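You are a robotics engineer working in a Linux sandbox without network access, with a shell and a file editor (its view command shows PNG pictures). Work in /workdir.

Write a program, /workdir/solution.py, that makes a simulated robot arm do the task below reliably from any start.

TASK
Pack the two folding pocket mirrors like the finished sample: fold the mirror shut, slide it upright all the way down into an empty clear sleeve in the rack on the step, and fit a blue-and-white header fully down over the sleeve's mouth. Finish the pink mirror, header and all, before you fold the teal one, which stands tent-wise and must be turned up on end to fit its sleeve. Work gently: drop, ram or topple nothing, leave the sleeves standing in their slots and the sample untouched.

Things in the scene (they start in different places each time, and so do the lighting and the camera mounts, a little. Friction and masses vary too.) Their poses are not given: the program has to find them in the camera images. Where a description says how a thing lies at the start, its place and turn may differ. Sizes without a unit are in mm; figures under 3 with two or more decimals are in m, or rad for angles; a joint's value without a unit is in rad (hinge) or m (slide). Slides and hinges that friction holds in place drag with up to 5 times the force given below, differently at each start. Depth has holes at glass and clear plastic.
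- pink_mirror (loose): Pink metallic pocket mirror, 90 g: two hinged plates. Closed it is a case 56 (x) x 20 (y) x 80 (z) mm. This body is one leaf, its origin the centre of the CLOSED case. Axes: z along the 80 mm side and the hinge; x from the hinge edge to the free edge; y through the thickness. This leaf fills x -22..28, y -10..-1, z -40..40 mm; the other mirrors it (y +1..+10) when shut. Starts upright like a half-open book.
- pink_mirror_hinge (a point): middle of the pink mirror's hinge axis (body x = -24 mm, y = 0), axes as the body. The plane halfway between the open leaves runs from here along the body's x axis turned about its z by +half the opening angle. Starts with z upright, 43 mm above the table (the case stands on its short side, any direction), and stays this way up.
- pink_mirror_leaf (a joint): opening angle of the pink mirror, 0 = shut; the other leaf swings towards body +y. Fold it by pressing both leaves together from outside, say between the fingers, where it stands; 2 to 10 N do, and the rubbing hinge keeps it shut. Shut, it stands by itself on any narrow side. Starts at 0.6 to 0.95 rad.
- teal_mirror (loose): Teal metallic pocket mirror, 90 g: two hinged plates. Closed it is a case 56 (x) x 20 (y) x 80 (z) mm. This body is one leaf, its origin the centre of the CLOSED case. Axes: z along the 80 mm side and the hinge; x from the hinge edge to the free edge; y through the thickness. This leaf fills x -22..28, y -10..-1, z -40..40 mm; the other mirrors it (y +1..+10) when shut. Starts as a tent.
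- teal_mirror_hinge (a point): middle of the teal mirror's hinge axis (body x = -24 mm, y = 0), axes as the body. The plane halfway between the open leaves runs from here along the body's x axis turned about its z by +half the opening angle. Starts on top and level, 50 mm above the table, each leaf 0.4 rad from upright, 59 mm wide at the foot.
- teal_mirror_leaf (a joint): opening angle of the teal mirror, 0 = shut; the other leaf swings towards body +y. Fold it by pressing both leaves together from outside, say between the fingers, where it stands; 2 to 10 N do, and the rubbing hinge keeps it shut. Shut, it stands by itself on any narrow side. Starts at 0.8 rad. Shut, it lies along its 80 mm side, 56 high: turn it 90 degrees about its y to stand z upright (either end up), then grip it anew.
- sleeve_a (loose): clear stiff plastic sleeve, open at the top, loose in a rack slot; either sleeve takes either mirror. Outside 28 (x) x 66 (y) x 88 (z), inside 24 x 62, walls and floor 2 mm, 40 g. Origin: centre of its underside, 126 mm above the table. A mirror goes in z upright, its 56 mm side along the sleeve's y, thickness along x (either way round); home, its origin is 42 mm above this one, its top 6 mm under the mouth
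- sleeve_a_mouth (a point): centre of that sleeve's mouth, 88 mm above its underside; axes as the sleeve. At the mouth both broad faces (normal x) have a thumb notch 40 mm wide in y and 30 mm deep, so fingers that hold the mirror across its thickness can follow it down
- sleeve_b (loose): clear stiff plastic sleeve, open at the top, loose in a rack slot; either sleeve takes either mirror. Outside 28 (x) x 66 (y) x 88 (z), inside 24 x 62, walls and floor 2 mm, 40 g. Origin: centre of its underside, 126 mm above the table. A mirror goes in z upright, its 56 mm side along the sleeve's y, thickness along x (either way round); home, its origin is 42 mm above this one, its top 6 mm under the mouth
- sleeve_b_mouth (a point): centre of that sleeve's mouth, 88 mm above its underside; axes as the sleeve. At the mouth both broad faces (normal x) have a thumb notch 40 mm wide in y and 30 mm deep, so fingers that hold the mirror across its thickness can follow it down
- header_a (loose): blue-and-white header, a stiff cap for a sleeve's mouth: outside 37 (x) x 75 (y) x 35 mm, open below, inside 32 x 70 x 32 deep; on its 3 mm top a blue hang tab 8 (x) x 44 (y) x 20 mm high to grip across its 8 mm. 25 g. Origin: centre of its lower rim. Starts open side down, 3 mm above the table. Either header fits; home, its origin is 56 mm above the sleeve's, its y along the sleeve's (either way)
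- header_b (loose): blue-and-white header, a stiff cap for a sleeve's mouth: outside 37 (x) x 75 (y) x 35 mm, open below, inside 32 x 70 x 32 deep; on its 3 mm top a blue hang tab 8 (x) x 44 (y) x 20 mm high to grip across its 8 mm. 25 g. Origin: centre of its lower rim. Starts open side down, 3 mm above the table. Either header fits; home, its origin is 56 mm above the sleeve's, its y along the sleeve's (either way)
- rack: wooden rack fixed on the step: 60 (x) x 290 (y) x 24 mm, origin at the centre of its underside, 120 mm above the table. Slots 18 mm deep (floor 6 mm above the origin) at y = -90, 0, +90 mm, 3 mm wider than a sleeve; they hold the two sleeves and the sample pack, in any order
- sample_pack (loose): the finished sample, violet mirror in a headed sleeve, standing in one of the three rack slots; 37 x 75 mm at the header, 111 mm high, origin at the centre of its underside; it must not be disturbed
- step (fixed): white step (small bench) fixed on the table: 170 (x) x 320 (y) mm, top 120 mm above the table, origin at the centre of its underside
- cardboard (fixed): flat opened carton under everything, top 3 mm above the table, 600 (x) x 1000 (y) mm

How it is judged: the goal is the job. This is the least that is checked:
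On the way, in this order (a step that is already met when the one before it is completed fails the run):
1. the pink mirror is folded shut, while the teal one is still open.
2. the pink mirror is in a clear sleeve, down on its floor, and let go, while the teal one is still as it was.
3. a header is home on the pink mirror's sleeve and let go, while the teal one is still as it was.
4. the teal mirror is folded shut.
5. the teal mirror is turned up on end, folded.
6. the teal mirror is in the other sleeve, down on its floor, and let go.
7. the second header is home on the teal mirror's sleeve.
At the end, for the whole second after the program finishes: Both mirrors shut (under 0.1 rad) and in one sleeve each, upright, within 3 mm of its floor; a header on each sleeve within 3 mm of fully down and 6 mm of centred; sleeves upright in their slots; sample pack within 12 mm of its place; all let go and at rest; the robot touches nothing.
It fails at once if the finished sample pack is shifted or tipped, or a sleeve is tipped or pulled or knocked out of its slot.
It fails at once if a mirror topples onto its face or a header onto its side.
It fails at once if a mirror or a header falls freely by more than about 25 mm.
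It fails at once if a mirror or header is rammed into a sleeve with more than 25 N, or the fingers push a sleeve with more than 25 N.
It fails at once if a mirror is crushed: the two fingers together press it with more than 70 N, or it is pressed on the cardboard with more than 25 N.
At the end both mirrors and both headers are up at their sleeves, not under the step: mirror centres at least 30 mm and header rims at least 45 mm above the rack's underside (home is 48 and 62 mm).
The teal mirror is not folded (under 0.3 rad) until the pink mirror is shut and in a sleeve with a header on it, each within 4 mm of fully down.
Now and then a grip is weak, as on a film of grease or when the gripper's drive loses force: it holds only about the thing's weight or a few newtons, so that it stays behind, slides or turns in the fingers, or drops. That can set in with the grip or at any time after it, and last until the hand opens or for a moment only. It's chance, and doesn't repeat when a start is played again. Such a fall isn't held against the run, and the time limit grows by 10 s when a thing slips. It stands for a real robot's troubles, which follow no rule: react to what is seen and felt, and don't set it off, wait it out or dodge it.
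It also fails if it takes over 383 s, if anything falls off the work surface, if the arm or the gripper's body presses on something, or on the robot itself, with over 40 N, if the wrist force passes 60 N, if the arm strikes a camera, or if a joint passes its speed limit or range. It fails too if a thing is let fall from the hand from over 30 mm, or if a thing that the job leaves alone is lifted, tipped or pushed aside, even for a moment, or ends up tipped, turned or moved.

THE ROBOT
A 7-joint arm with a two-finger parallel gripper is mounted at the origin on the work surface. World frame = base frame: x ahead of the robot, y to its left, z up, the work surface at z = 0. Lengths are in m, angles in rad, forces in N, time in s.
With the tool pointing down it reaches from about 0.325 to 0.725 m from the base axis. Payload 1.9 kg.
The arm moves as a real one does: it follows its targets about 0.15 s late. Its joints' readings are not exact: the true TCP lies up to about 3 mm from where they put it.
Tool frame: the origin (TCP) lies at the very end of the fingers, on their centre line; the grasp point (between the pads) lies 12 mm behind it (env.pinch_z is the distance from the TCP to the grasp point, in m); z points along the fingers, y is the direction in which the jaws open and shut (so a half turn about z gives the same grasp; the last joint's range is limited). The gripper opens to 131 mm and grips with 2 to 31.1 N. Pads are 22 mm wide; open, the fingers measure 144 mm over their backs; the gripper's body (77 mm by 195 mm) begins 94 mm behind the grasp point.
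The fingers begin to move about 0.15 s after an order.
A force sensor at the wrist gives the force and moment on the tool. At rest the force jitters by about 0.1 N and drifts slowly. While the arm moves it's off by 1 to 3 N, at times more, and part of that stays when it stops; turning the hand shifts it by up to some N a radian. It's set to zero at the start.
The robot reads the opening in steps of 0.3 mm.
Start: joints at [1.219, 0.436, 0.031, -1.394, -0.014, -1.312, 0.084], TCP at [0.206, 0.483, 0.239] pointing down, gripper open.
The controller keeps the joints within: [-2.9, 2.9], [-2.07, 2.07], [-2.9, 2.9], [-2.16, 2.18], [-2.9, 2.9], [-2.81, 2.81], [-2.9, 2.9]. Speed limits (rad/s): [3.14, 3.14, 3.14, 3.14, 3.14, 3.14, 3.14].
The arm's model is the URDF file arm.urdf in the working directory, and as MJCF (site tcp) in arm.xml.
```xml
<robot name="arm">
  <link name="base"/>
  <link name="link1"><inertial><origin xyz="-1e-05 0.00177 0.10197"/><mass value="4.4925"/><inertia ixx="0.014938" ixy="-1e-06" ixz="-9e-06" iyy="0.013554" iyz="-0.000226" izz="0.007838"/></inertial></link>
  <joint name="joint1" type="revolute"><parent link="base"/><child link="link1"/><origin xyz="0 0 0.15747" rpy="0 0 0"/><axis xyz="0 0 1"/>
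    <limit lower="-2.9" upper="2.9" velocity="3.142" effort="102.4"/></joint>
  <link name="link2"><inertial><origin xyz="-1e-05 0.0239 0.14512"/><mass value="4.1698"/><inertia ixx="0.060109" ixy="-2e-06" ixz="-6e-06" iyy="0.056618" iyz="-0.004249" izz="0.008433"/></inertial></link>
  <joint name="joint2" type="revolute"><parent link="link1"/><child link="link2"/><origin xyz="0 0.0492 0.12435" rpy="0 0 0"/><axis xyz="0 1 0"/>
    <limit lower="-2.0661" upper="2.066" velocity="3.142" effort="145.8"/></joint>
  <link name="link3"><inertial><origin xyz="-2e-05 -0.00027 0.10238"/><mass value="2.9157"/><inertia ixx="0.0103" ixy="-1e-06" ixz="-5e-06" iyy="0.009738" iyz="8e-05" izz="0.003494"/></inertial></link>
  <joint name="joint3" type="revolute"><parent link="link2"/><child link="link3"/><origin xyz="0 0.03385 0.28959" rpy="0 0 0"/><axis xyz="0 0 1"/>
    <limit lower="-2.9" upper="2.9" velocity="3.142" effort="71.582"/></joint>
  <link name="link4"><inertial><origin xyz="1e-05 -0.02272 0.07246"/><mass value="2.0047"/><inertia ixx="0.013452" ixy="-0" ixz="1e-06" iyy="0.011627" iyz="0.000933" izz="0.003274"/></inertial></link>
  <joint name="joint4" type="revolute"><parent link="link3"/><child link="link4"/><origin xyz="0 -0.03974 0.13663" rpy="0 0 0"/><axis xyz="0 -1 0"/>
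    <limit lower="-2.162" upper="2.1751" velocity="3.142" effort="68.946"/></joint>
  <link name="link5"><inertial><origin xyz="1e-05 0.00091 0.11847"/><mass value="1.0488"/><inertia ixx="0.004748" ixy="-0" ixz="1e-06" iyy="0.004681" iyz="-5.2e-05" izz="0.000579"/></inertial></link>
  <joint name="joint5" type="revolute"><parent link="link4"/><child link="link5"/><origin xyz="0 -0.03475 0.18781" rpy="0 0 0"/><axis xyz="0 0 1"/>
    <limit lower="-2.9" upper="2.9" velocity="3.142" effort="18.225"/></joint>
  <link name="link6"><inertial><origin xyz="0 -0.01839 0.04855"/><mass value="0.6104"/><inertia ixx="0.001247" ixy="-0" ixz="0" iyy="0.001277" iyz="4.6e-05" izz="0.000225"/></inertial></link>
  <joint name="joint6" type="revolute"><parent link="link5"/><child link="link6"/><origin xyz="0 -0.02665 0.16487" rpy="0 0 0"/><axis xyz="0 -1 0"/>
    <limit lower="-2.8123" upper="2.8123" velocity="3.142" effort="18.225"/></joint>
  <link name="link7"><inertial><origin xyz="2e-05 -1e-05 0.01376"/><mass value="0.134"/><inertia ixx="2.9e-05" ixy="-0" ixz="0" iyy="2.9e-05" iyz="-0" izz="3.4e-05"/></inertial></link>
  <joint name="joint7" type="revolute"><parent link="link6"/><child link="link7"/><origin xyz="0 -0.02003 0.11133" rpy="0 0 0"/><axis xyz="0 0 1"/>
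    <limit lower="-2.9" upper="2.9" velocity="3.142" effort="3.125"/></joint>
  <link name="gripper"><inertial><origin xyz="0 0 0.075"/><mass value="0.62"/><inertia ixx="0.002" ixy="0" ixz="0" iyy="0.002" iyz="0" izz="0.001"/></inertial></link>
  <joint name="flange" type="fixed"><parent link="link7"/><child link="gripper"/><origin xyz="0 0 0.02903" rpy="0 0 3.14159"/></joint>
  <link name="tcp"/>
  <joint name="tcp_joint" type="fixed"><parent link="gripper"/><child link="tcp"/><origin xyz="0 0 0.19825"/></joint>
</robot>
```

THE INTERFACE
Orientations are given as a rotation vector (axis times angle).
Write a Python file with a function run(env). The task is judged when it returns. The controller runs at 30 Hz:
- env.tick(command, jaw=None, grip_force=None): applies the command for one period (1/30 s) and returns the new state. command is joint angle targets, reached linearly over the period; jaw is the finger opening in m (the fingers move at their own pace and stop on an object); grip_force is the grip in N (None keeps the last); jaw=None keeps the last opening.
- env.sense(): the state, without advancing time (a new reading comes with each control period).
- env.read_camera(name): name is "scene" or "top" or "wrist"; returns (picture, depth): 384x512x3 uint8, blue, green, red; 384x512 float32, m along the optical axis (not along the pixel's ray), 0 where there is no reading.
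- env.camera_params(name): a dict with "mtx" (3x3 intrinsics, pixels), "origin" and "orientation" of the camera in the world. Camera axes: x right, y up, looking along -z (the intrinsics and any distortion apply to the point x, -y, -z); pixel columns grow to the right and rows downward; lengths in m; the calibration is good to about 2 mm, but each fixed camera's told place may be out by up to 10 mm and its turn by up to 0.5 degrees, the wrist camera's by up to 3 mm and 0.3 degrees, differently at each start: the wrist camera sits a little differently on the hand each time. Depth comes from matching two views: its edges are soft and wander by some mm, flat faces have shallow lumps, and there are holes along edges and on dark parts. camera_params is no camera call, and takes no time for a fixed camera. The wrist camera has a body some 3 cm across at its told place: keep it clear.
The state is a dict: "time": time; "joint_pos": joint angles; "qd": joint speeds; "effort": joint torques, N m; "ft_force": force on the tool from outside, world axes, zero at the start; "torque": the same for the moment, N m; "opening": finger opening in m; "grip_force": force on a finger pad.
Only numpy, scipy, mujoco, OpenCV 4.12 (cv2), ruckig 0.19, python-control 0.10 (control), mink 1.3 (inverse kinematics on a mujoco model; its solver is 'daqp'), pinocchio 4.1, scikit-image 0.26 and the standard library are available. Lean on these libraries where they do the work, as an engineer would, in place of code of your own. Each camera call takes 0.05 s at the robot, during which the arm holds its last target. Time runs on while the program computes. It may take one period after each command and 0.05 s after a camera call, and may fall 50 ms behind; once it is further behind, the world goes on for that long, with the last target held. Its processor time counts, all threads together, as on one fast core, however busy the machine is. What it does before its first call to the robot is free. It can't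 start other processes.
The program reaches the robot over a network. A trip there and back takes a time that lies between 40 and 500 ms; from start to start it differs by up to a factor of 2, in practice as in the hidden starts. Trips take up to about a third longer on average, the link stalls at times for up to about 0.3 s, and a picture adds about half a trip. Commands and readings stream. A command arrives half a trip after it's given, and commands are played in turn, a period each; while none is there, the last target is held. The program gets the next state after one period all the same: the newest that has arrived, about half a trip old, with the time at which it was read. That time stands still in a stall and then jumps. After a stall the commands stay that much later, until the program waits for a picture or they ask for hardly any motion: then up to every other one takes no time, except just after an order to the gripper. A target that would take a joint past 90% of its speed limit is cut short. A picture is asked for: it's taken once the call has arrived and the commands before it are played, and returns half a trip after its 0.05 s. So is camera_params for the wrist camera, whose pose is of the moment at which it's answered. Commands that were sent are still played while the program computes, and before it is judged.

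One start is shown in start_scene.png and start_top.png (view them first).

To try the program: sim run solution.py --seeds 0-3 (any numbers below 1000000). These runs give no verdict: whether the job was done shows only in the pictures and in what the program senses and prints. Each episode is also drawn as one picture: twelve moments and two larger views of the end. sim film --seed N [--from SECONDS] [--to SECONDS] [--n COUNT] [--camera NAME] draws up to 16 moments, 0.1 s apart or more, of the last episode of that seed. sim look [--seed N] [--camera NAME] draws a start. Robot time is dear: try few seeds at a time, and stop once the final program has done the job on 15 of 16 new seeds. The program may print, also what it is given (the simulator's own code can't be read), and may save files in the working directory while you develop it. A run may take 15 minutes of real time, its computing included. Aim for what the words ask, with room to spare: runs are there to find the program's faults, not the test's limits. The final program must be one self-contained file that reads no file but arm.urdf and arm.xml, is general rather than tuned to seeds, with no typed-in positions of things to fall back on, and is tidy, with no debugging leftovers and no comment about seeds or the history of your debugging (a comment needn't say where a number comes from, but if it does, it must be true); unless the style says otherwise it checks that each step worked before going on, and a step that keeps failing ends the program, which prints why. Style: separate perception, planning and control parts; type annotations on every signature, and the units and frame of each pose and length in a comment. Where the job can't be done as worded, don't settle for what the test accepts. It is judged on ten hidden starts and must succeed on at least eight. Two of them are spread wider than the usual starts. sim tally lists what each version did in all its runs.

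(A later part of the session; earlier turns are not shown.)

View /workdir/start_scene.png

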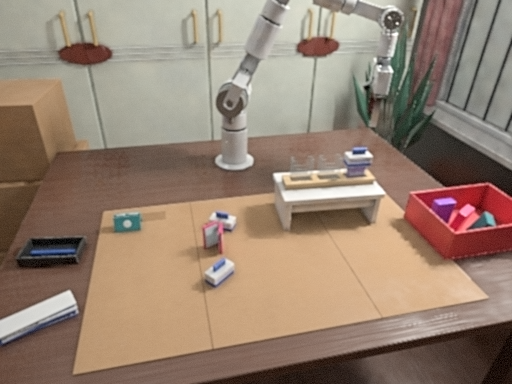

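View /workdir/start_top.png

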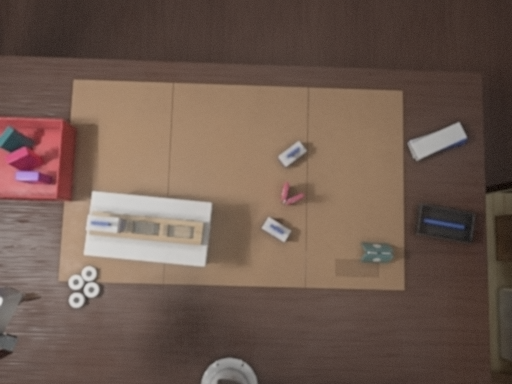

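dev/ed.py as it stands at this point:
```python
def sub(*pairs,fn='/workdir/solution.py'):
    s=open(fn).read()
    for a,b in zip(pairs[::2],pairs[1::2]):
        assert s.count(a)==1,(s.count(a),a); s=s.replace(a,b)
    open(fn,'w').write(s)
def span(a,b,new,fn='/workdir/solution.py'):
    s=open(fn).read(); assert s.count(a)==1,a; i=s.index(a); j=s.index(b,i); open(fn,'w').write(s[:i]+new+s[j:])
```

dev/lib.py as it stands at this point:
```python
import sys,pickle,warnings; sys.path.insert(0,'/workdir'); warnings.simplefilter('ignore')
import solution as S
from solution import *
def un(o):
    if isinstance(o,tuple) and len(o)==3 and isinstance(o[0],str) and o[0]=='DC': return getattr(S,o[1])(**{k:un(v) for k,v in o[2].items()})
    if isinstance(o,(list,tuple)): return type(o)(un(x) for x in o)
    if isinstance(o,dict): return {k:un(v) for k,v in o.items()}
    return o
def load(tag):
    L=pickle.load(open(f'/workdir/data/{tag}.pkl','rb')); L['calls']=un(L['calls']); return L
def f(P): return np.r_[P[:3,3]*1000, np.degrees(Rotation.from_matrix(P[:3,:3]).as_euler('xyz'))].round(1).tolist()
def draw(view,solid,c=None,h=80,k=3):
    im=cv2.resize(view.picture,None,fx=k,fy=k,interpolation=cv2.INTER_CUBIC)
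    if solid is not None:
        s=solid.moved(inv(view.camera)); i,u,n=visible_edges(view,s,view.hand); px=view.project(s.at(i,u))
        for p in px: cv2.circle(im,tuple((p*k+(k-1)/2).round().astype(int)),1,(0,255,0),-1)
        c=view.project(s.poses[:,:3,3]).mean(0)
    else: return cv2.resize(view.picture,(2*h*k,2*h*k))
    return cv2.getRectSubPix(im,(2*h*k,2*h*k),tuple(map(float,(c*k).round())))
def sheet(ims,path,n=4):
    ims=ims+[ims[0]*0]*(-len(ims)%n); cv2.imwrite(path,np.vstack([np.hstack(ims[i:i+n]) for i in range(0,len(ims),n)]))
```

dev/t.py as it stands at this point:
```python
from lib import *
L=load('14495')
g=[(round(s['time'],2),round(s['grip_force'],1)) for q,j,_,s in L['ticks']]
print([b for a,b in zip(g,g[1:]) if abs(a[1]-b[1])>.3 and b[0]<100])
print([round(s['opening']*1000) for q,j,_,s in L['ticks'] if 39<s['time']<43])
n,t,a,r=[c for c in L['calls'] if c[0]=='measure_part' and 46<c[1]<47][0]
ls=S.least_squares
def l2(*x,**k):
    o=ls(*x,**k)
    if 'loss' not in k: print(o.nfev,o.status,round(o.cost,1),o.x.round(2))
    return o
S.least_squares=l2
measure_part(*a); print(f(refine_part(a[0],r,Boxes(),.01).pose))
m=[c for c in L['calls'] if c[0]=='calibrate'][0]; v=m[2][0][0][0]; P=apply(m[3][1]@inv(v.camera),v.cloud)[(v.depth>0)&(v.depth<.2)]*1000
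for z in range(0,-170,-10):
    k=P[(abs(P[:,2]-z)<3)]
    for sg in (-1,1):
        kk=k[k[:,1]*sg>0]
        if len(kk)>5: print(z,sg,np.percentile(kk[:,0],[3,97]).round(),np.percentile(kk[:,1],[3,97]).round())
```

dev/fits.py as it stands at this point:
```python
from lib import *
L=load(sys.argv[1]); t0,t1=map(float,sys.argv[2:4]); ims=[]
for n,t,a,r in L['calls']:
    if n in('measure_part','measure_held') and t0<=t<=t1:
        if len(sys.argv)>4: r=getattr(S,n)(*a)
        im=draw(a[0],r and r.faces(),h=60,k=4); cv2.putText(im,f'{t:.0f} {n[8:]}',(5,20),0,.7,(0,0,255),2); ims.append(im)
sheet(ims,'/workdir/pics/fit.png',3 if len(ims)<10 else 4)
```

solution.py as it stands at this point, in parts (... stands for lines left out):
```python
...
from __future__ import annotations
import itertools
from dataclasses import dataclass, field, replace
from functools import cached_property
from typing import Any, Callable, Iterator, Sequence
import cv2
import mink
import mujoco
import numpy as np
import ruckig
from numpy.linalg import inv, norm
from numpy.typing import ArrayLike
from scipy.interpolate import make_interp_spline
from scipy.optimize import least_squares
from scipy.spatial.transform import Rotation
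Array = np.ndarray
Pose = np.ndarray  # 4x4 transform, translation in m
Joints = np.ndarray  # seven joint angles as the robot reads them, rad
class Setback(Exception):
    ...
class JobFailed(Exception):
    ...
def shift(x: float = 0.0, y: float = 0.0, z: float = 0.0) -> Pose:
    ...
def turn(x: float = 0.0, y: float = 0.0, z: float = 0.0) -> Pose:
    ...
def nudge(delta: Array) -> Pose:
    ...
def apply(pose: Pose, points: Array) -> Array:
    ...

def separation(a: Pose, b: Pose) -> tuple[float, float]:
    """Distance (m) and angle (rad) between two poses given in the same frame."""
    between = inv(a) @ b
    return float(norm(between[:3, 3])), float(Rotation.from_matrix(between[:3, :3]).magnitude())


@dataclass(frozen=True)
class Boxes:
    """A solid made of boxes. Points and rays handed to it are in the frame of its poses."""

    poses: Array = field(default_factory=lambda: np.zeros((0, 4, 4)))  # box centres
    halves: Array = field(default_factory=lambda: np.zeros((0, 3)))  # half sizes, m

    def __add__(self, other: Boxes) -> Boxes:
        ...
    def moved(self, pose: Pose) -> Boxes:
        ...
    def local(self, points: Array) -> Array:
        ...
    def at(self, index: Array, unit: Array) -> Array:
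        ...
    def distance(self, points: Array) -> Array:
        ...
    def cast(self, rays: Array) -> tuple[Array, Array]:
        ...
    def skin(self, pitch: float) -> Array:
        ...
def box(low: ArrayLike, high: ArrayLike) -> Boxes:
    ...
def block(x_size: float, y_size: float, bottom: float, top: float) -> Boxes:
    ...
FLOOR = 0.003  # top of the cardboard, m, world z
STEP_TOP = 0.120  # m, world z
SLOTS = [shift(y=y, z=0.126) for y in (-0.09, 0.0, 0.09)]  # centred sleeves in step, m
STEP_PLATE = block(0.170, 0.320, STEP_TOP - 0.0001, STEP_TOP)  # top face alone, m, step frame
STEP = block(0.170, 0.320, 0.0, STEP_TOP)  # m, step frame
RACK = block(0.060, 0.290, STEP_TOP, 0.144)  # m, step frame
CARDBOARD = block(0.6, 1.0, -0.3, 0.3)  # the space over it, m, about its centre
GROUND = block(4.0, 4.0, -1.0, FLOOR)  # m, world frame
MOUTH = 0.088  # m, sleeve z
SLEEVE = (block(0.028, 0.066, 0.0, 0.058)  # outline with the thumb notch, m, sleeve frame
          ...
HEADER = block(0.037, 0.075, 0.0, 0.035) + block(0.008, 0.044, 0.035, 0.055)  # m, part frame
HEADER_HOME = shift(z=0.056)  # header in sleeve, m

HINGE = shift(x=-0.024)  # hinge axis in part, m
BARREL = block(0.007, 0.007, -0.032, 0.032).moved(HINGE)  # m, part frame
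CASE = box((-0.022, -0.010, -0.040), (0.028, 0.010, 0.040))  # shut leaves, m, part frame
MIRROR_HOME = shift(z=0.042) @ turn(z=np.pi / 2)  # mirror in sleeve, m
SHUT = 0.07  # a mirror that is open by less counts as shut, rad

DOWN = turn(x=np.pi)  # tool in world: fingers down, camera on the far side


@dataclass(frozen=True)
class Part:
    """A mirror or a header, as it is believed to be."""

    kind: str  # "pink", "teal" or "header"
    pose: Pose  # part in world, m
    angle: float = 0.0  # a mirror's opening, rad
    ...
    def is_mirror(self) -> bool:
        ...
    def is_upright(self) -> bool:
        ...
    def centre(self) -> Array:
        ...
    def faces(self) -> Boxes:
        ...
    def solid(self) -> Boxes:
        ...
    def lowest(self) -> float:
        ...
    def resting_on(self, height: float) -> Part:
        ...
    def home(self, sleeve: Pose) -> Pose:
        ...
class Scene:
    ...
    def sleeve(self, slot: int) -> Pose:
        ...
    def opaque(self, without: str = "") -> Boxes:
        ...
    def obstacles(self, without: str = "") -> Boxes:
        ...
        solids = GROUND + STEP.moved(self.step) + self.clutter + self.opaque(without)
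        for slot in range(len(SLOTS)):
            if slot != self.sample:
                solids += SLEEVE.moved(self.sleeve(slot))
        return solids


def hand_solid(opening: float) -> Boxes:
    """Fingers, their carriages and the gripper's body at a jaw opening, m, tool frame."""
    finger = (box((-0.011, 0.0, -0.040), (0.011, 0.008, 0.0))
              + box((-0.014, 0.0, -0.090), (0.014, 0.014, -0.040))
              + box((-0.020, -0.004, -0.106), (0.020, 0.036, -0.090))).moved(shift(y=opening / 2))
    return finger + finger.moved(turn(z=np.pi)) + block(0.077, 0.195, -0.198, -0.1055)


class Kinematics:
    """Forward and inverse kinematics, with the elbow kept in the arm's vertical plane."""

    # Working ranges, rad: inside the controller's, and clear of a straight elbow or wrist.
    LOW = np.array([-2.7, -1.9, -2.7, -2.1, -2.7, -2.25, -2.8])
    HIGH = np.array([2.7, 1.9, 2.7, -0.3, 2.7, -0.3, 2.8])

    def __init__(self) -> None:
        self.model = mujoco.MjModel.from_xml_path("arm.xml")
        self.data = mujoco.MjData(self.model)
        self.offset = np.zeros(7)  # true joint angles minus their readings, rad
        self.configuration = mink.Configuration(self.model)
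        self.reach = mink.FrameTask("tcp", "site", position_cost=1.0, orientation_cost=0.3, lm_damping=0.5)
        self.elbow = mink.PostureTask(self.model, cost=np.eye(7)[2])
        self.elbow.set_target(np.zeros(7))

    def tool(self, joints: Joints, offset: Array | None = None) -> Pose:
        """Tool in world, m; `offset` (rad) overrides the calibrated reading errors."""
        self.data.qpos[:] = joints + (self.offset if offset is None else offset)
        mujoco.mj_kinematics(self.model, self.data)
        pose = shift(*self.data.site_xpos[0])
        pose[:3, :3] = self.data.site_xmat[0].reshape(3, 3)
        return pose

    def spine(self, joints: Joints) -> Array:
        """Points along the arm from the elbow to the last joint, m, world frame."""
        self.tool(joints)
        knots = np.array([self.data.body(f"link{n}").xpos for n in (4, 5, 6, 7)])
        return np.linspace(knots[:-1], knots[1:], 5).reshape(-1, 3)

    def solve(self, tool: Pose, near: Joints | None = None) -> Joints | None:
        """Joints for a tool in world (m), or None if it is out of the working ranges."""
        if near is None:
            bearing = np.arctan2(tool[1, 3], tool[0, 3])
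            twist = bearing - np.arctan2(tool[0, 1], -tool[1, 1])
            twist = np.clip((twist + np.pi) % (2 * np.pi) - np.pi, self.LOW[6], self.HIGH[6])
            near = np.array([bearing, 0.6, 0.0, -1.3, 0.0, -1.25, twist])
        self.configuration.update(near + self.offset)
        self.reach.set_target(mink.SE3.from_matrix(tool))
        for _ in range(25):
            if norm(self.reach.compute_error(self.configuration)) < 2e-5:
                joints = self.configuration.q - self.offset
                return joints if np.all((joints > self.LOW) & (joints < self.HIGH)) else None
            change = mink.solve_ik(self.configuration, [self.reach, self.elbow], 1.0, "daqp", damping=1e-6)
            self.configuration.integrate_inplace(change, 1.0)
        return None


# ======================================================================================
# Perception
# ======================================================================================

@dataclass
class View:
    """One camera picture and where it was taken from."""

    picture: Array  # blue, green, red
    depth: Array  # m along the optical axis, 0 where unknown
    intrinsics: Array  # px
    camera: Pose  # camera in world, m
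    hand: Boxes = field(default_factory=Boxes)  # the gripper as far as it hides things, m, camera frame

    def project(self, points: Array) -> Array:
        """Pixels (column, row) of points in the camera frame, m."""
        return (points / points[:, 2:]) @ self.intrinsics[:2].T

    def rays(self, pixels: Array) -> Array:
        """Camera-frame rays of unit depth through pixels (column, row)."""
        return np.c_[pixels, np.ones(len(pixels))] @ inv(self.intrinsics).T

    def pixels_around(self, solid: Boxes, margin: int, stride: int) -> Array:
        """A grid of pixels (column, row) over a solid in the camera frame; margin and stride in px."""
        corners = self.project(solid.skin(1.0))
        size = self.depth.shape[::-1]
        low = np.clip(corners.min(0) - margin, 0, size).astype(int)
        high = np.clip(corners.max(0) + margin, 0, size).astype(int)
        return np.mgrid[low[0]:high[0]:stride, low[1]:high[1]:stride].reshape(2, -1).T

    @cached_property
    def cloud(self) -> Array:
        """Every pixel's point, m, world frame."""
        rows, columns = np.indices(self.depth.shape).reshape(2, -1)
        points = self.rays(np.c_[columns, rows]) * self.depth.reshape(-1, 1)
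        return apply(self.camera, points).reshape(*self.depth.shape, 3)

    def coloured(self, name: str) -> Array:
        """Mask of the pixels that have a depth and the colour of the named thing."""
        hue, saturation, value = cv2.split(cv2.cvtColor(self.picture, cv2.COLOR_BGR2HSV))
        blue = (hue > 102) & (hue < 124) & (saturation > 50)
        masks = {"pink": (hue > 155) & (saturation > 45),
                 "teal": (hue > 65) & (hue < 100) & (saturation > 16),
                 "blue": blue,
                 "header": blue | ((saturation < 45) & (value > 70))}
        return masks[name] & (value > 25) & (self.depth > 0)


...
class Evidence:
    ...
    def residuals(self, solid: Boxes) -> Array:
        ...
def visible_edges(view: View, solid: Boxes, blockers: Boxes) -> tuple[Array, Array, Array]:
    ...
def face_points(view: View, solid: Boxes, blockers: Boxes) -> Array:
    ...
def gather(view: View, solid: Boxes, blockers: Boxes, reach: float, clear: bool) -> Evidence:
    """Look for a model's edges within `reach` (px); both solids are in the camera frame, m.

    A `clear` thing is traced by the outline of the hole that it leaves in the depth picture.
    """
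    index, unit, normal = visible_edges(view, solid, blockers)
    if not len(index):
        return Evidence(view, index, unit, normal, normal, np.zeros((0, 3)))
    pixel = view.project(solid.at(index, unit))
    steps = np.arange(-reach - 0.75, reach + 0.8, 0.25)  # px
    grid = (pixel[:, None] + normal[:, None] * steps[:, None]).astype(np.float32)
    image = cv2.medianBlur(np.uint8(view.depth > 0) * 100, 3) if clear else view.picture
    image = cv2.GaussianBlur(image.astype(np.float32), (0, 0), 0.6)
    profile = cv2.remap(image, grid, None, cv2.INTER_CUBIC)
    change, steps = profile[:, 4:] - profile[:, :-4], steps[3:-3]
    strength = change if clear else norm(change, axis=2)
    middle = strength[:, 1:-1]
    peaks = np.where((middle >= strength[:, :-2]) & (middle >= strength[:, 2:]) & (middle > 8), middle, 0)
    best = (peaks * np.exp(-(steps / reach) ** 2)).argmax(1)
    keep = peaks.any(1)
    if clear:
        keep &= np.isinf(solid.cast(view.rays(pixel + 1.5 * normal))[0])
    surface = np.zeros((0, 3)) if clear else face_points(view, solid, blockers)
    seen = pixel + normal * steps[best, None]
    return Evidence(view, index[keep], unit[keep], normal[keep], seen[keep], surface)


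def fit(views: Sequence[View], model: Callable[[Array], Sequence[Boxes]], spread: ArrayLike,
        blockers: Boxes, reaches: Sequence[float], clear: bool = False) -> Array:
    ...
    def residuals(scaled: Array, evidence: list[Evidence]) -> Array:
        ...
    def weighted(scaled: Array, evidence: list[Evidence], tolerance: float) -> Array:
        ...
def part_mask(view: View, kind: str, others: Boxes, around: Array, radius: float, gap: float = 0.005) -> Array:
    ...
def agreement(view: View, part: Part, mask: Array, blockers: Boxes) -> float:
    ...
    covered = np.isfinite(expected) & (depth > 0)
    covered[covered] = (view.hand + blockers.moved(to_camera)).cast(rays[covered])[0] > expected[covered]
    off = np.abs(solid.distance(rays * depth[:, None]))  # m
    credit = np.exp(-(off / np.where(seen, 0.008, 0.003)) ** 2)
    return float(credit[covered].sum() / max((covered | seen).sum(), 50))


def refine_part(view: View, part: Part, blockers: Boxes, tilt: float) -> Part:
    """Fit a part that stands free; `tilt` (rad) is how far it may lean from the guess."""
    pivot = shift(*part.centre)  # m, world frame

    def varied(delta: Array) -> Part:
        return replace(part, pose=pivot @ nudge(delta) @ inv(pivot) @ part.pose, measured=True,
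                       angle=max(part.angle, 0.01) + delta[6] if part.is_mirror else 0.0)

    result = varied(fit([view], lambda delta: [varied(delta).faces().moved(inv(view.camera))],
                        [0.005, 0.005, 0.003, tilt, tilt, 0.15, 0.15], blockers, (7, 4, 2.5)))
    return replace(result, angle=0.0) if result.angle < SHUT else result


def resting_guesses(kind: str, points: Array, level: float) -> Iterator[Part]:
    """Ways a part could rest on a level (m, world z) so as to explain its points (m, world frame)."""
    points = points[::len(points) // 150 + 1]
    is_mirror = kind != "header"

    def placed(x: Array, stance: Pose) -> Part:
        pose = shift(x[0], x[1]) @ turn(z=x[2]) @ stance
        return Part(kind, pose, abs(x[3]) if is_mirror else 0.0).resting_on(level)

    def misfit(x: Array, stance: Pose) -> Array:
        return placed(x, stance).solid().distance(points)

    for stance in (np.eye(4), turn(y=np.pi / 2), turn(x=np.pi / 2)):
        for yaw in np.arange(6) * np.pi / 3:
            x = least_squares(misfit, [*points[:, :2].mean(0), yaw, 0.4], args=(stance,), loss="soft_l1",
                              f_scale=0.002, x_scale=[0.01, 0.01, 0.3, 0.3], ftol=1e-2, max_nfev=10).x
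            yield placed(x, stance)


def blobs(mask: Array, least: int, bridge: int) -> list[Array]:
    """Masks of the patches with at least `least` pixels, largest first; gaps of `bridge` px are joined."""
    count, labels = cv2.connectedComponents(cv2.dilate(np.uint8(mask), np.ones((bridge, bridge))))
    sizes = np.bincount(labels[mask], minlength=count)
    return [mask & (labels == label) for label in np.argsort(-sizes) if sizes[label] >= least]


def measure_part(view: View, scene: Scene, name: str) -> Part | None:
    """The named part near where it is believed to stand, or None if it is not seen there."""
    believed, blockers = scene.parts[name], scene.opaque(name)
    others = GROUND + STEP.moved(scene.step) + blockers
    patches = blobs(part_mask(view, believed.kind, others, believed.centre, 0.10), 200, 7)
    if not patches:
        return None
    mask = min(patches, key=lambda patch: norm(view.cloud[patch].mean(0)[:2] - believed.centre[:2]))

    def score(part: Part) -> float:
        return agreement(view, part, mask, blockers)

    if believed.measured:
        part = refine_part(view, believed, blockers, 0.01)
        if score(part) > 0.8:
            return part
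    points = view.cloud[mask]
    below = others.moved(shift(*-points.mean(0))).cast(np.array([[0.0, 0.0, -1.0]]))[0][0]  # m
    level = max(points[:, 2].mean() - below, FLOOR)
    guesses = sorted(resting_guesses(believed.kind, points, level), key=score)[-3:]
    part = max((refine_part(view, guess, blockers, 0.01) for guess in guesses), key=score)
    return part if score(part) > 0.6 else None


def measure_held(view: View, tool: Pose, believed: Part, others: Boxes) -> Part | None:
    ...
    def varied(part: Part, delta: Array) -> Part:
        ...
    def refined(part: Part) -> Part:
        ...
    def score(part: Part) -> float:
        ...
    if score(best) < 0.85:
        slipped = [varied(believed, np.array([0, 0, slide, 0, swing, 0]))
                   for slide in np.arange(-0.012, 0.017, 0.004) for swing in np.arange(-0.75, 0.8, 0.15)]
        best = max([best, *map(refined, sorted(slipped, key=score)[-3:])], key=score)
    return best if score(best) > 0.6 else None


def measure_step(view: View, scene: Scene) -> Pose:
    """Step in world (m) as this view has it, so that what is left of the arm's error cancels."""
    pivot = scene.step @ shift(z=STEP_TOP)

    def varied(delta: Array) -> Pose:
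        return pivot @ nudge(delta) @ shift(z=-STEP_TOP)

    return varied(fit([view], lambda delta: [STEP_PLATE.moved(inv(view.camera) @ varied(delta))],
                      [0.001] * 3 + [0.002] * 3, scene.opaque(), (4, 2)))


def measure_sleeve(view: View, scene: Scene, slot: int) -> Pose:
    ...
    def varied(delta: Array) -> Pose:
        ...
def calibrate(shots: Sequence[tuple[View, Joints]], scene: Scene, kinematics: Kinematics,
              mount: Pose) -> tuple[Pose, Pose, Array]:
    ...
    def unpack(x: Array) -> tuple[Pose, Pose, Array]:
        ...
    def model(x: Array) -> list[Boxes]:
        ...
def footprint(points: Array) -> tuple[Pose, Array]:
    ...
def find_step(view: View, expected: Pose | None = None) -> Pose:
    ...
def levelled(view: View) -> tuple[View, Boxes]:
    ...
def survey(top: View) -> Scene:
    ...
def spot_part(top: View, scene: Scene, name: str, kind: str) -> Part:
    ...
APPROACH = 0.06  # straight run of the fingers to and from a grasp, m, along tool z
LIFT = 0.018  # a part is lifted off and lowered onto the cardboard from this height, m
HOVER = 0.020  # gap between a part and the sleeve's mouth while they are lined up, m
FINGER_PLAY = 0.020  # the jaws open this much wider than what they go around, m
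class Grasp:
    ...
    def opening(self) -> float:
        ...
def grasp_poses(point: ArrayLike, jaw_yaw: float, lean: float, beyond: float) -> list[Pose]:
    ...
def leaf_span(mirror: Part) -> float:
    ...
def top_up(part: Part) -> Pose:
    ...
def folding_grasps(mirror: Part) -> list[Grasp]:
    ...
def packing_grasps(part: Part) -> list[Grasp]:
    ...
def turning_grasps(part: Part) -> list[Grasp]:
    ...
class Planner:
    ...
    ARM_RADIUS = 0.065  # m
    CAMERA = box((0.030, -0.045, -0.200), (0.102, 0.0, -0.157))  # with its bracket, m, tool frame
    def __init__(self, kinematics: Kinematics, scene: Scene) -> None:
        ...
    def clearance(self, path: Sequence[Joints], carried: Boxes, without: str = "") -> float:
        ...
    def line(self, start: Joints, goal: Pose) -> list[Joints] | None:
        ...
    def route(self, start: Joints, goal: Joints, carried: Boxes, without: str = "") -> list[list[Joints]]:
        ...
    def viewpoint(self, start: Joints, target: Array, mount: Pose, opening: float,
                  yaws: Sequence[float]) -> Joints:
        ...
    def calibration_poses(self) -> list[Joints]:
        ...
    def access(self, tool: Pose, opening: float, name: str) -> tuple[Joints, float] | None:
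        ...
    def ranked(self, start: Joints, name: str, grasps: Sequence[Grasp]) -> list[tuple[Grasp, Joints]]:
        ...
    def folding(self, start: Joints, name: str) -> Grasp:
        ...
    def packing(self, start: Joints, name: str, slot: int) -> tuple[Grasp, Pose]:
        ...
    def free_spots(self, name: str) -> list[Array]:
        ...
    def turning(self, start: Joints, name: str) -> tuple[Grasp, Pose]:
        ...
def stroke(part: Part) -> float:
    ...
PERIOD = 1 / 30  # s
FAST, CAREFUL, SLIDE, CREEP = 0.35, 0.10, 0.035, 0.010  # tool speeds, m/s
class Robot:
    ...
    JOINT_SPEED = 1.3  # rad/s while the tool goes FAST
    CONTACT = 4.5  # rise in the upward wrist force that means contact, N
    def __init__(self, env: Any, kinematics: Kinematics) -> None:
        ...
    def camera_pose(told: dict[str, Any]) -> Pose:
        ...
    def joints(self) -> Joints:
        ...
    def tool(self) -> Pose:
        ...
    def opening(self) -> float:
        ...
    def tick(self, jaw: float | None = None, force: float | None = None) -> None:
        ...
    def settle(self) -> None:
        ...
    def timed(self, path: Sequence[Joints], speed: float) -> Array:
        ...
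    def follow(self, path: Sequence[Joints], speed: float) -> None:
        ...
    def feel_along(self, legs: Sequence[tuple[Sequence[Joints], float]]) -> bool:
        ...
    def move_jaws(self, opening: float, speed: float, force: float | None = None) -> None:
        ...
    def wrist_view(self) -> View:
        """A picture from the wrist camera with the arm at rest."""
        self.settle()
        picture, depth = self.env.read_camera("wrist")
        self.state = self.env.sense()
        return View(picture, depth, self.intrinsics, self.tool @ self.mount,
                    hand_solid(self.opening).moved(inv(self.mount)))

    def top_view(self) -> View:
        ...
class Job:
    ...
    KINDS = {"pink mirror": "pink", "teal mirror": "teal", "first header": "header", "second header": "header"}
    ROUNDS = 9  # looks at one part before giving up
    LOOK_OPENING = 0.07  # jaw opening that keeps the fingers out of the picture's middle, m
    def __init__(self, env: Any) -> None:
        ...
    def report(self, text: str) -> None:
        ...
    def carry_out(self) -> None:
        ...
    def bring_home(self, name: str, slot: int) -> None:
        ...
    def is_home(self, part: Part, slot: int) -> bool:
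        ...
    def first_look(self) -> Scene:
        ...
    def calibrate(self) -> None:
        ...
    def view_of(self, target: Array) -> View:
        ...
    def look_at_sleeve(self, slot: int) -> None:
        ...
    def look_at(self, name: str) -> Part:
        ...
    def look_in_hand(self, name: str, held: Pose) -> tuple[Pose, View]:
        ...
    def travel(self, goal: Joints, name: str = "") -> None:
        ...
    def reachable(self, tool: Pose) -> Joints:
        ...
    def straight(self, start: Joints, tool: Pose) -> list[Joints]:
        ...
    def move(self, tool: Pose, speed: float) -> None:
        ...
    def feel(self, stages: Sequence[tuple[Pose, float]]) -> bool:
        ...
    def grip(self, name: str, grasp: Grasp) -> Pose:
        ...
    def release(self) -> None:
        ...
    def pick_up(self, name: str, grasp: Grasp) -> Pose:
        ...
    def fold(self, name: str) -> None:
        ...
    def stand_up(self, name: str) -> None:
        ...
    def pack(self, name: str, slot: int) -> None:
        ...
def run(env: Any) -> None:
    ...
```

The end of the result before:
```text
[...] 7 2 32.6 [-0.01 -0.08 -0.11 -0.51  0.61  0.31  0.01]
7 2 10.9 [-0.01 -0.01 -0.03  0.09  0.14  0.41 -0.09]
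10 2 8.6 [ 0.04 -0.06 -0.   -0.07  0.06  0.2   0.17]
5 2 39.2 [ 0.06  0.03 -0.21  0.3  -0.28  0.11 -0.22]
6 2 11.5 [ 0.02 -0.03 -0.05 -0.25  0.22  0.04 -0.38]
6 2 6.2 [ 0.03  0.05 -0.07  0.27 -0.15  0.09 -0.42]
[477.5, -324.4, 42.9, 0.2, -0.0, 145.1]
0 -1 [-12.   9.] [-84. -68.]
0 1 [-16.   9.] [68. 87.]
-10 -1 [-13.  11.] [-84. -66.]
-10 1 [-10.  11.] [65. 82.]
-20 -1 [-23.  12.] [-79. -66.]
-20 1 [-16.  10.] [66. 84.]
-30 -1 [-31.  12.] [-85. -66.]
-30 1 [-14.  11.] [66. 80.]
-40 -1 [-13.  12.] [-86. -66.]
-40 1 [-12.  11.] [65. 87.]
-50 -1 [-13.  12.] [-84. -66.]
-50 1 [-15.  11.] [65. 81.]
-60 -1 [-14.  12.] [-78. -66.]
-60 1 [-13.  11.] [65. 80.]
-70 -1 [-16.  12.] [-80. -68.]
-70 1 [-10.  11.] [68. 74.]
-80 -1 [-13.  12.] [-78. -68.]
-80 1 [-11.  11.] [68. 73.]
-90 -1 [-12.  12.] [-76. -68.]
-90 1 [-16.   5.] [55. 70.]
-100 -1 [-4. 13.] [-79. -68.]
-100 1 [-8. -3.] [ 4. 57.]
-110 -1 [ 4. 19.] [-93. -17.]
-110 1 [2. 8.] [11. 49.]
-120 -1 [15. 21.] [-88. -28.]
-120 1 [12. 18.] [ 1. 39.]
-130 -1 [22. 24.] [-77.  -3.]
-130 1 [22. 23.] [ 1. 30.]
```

```bash
cd /workdir/dev; python3 - <<'E'
from ed import *
span('def hand_solid','class Kinematics','''def fingers(opening: float) -> Boxes:
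    """The two fingers at a jaw opening, m, tool frame."""
    finger = box((-0.011, 0.0, -0.090), (0.011, 0.007, 0.0)).moved(shift(y=opening / 2))
    return finger + finger.moved(turn(z=np.pi))


def hand_solid(opening: float) -> Boxes:
    """An envelope of the whole gripper at a jaw opening, m, tool frame."""
    carriage = (box((-0.013, 0.0, -0.088), (0.013, 0.012, -0.040))
                + box((-0.018, -0.010, -0.106), (0.018, 0.032, -0.088))).moved(shift(y=opening / 2))
    return fingers(opening) + carriage + carriage.moved(turn(z=np.pi)) + block(0.077, 0.195, -0.198, -0.1055)


''')
sub('''                    hand_solid(self.opening).moved(inv(self.mount)))''','''                    (fingers(self.opening) + PALM).moved(inv(self.mount)))''',
'''DOWN = turn(x''','''PALM = block(0.030, 0.195, -0.150, -0.095)  # what the wrist camera sees of the body, m, tool frame
DOWN = turn(x''',
'''    image = cv2.medianBlur(np.uint8(view.depth > 0) * 100, 3) if clear else view.picture
    image = cv2.GaussianBlur(image.astype(np.float32), (0, 0), 0.6)
    profile = cv2.remap(image, grid, None, cv2.INTER_CUBIC)
''','''    profile = cv2.remap(view.solidity if clear else view.tones, grid, None, cv2.INTER_CUBIC)
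''','''(middle > 8)''','''(middle > 2.5)''',
'''    def coloured(self''','''    @cached_property
    def tones(self) -> Array:
        """The picture in Lab colours, with lightness played down: shadows and glints make false edges."""
        lab = cv2.cvtColor(np.float32(self.picture) / 255, cv2.COLOR_BGR2LAB)
        return cv2.GaussianBlur(lab * np.float32([1.0, 2.5, 2.5]), (0, 0), 0.6)

    @cached_property
    def solidity(self) -> Array:
        """100 where there is depth and 0 in its holes, with soft borders."""
        return cv2.GaussianBlur(np.float32(cv2.medianBlur(np.uint8(self.depth > 0) * 100, 3)), (0, 0), 0.6)

    def coloured(self''')
span('def refine_part','def resting_guesses','''def refine_part(view: View, part: Part, pivot: Pose, spread: Sequence[float], blockers: Boxes,
                reaches: Sequence[float] = (7, 4, 2.5)) -> Part:
    """Fit a part to the picture; `pivot` and `blockers` are in the world frame, m.

    `spread` is how far the part may be off along (m) and about (rad) the pivot's axes.
    """
    def varied(delta: Array) -> Part:
        return replace(part, pose=pivot @ nudge(delta) @ inv(pivot) @ part.pose, measured=True,
                       angle=part.angle + delta[6] if part.angle else 0.0)

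    if part.is_mirror:
        blockers += BARREL.moved(part.pose)
    return varied(fit([view], lambda delta: [varied(delta).faces().moved(inv(view.camera))],
                      [*spread, 0.15], blockers, reaches))


''')
span('def resting_guesses','def blobs','''def resting_guesses(kind: str, points: Array, level: float) -> Iterator[Part]:
    """Ways a part could rest on a level (m, world z) so as to explain its points (m, world frame)."""
    def placed(x: Array, stance: Pose) -> Part:
        pose = shift(x[0], x[1]) @ turn(z=x[2]) @ stance
        return Part(kind, pose, 0.0 if kind == "header" else abs(x[3])).resting_on(level)

    def misfit(x: Array, stance: Pose) -> Array:
        return placed(x, stance).solid().distance(points)

    for stance in (np.eye(4), turn(y=np.pi / 2), turn(x=np.pi / 2)):
        for yaw in np.arange(6) * np.pi / 3:
            x = least_squares(misfit, [*points[:, :2].mean(0), yaw, 0.4], args=(stance,), loss="soft_l1",
                              f_scale=0.002, x_scale=[0.01, 0.01, 0.3, 0.3], ftol=1e-2, max_nfev=10).x
            x[3] *= abs(x[3]) > SHUT
            yield placed(x, stance)


def leaning_guesses(starts: Sequence[Part], points: Array) -> Iterator[Part]:
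    """Ways a part could lie askew, near those in `starts`, so as to explain its points (m, world frame)."""
    def placed(x: Array, part: Part) -> Part:
        pivot = shift(*part.centre)
        return replace(part, pose=pivot @ nudge(x) @ inv(pivot) @ part.pose)

    def misfit(x: Array, part: Part) -> Array:
        return placed(x, part).solid().distance(points)

    for start in starts:
        yield placed(least_squares(misfit, np.zeros(6), args=(start,), loss="soft_l1", f_scale=0.002,
                                   x_scale=[0.01] * 3 + [0.3] * 3, ftol=1e-2, max_nfev=15).x, start)


''')
span('''    if believed.measured:
        part = refine''','def measure_step','''    def best_of(guesses: Sequence[Part], tilt: float) -> Part:
        spread = (0.005, 0.005, 0.003, tilt, tilt, 0.15)  # m and rad, world axes
        return max((refine_part(view, guess, shift(*guess.centre), spread, blockers) for guess in guesses), key=score)

    if believed.measured:
        part = best_of([believed], 0.01)
        if score(part) > GOOD_MATCH:
            return part
    points = view.cloud[mask][::mask.sum() // 150 + 1]
    below = others.moved(shift(*-points.mean(0))).cast(np.array([[0.0, 0.0, -1.0]]))[0][0]  # m
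    guesses = sorted(resting_guesses(believed.kind, points, max(points[:, 2].mean() - below, FLOOR)), key=score)
    part = best_of(guesses[-4:], 0.01)
    if score(part) < GOOD_MATCH:
        askew = best_of(sorted(leaning_guesses([believed, *guesses], points), key=score)[-3:], 0.1)
        part = askew if score(askew) > score(part) + 0.05 else part
    return part if score(part) > POOR_MATCH else None


def measure_held(view: View, tool: Pose, believed: Part, others: Boxes) -> Part | None:
    """A part between the fingers, or None if it is not seen there; tool and others in world, m.

    It is taken to sit as it was gripped unless it has plainly slid along the pads or swung on them.
    """
    pivot = tool @ shift(z=-0.008)
    mask = part_mask(view, believed.kind, others, believed.centre, 0.08)

    def score(part: Part) -> float:
        return agreement(view, part, mask, Boxes())

    def loosely(part: Part) -> Part:
        return refine_part(view, part, pivot, (0.004, 0.0005, 0.004, 0.002, 0.08, 0.003), Boxes())

    firm = refine_part(view, believed, pivot, (0.001, 0.0005, 0.0005, 0.002, 0.003, 0.003), Boxes(), (4, 2.5))
    loose = loosely(believed)
    if score(loose) < GOOD_MATCH:
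        guesses = [replace(believed, pose=pivot @ shift(z=slide) @ turn(y=swing) @ inv(pivot) @ believed.pose)
                   for slide in np.arange(-0.012, 0.021, 0.004) for swing in np.arange(-0.75, 0.8, 0.15)]
        loose = max([loose, *map(loosely, sorted(guesses, key=score)[-3:])], key=score)
    distance, angle = separation(firm.pose, loose.pose)
    part = loose if (distance > 0.002 or angle > 0.05) and score(loose) > score(firm) else firm
    return part if score(part) > POOR_MATCH else None


''')
sub('SHUT = 0.07  # a mirror that is open by less counts as shut, rad','SHUT = 0.15  # a mirror that seems open by less is handled as shut (any grip closes it), rad',
'''@dataclass
class View:''','''GOOD_MATCH, POOR_MATCH = 0.85, 0.6  # agreement that ends a search, and the least that is believed


@dataclass
class View:''')
E
cd ..; cat > dev/t.py <<'E'
from lib import *
rng=np.random.default_rng(0); rp=S.refine_part
for tag in sys.argv[2:]:
  L=load(tag)
  for n,t,a,r in L['calls']:
    if n=='measure_held' and t<float(sys.argv[1]):
        v,tool,b,o=a; pv=tool@shift(z=-.008); mask=part_mask(v,b.kind,o,b.centre,.08)
        def d(p): return np.r_[np.array(f(inv(pv)@p.pose@inv(b.pose)@pv))[[0,1,2,4]],round(agreement(v,p,mask,Boxes()),3)].tolist()
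        print(round(t),b.kind,'firm',d(rp(v,b,pv,(0.001, 0.0005, 0.0005, 0.002, 0.003, 0.003),Boxes(),(4,2.5))),'loose',*[d(rp(v,replace(b,pose=pv@nudge(rng.normal(size=6)*[.001,0,.002,0,.03,0]*(i>0))@inv(pv)@b.pose),pv,(0.004, 0.0005, 0.004, 0.002, 0.08, 0.003),Boxes())) for i in range(3)])
E
python3 - <<'E'
import sys; sys.path.insert(0,'dev')
from lib import *
L=pickle.load(open('data/14495.pkl','rb')); m=[c for c in L['calls'] if c[0]=='calibrate'][0][3][1]
T=np.array([(s['time'],s['opening']) for *_,s in L['ticks']])
for c in L['calls']:
    if c[0].startswith('measure'):
        h=(fingers(np.interp(c[1],*T.T))+PALM).moved(inv(m)); c[2][0][2]['hand']=('DC','Boxes',dict(poses=h.poses,halves=h.halves))
pickle.dump(L,open('data/14495.pkl','wb'))
E
python3 dev/t.py 90 14495;  python3 dev/fits.py 14495 15 95 re
```

View /workdir/pics/fit.png

```text
53 pink firm [-0.1, -0.3, 0.1, -0.0, 0.914] loose [-0.1, -0.2, 0.4, -1.1, 0.919] [-0.0, -0.2, 0.3, -1.2, 0.919] [-1.6, -0.3, -0.1, -4.4, 0.871]
58 pink firm [-0.4, -0.2, 0.0, -0.0, 0.926] loose [0.8, -0.3, 0.6, -1.3, 0.928] [0.9, -0.3, 0.4, -1.4, 0.931] [0.6, -0.2, 0.7, -1.5, 0.926]
77 header firm [-0.0, 0.1, -0.1, 0.0, 0.922] loose [0.0, 0.1, -0.4, 0.1, 0.922] [0.4, 0.1, -0.6, -0.3, 0.92] [4.5, -0.1, -2.1, -5.3, 0.894]
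81 header firm [-0.4, -0.1, 0.0, -0.0, 0.884] loose [-0.6, -0.1, 0.2, 0.1, 0.883] [-0.9, -0.0, 0.6, 0.5, 0.885] [3.9, -0.4, -0.3, -1.8, 0.867]
```

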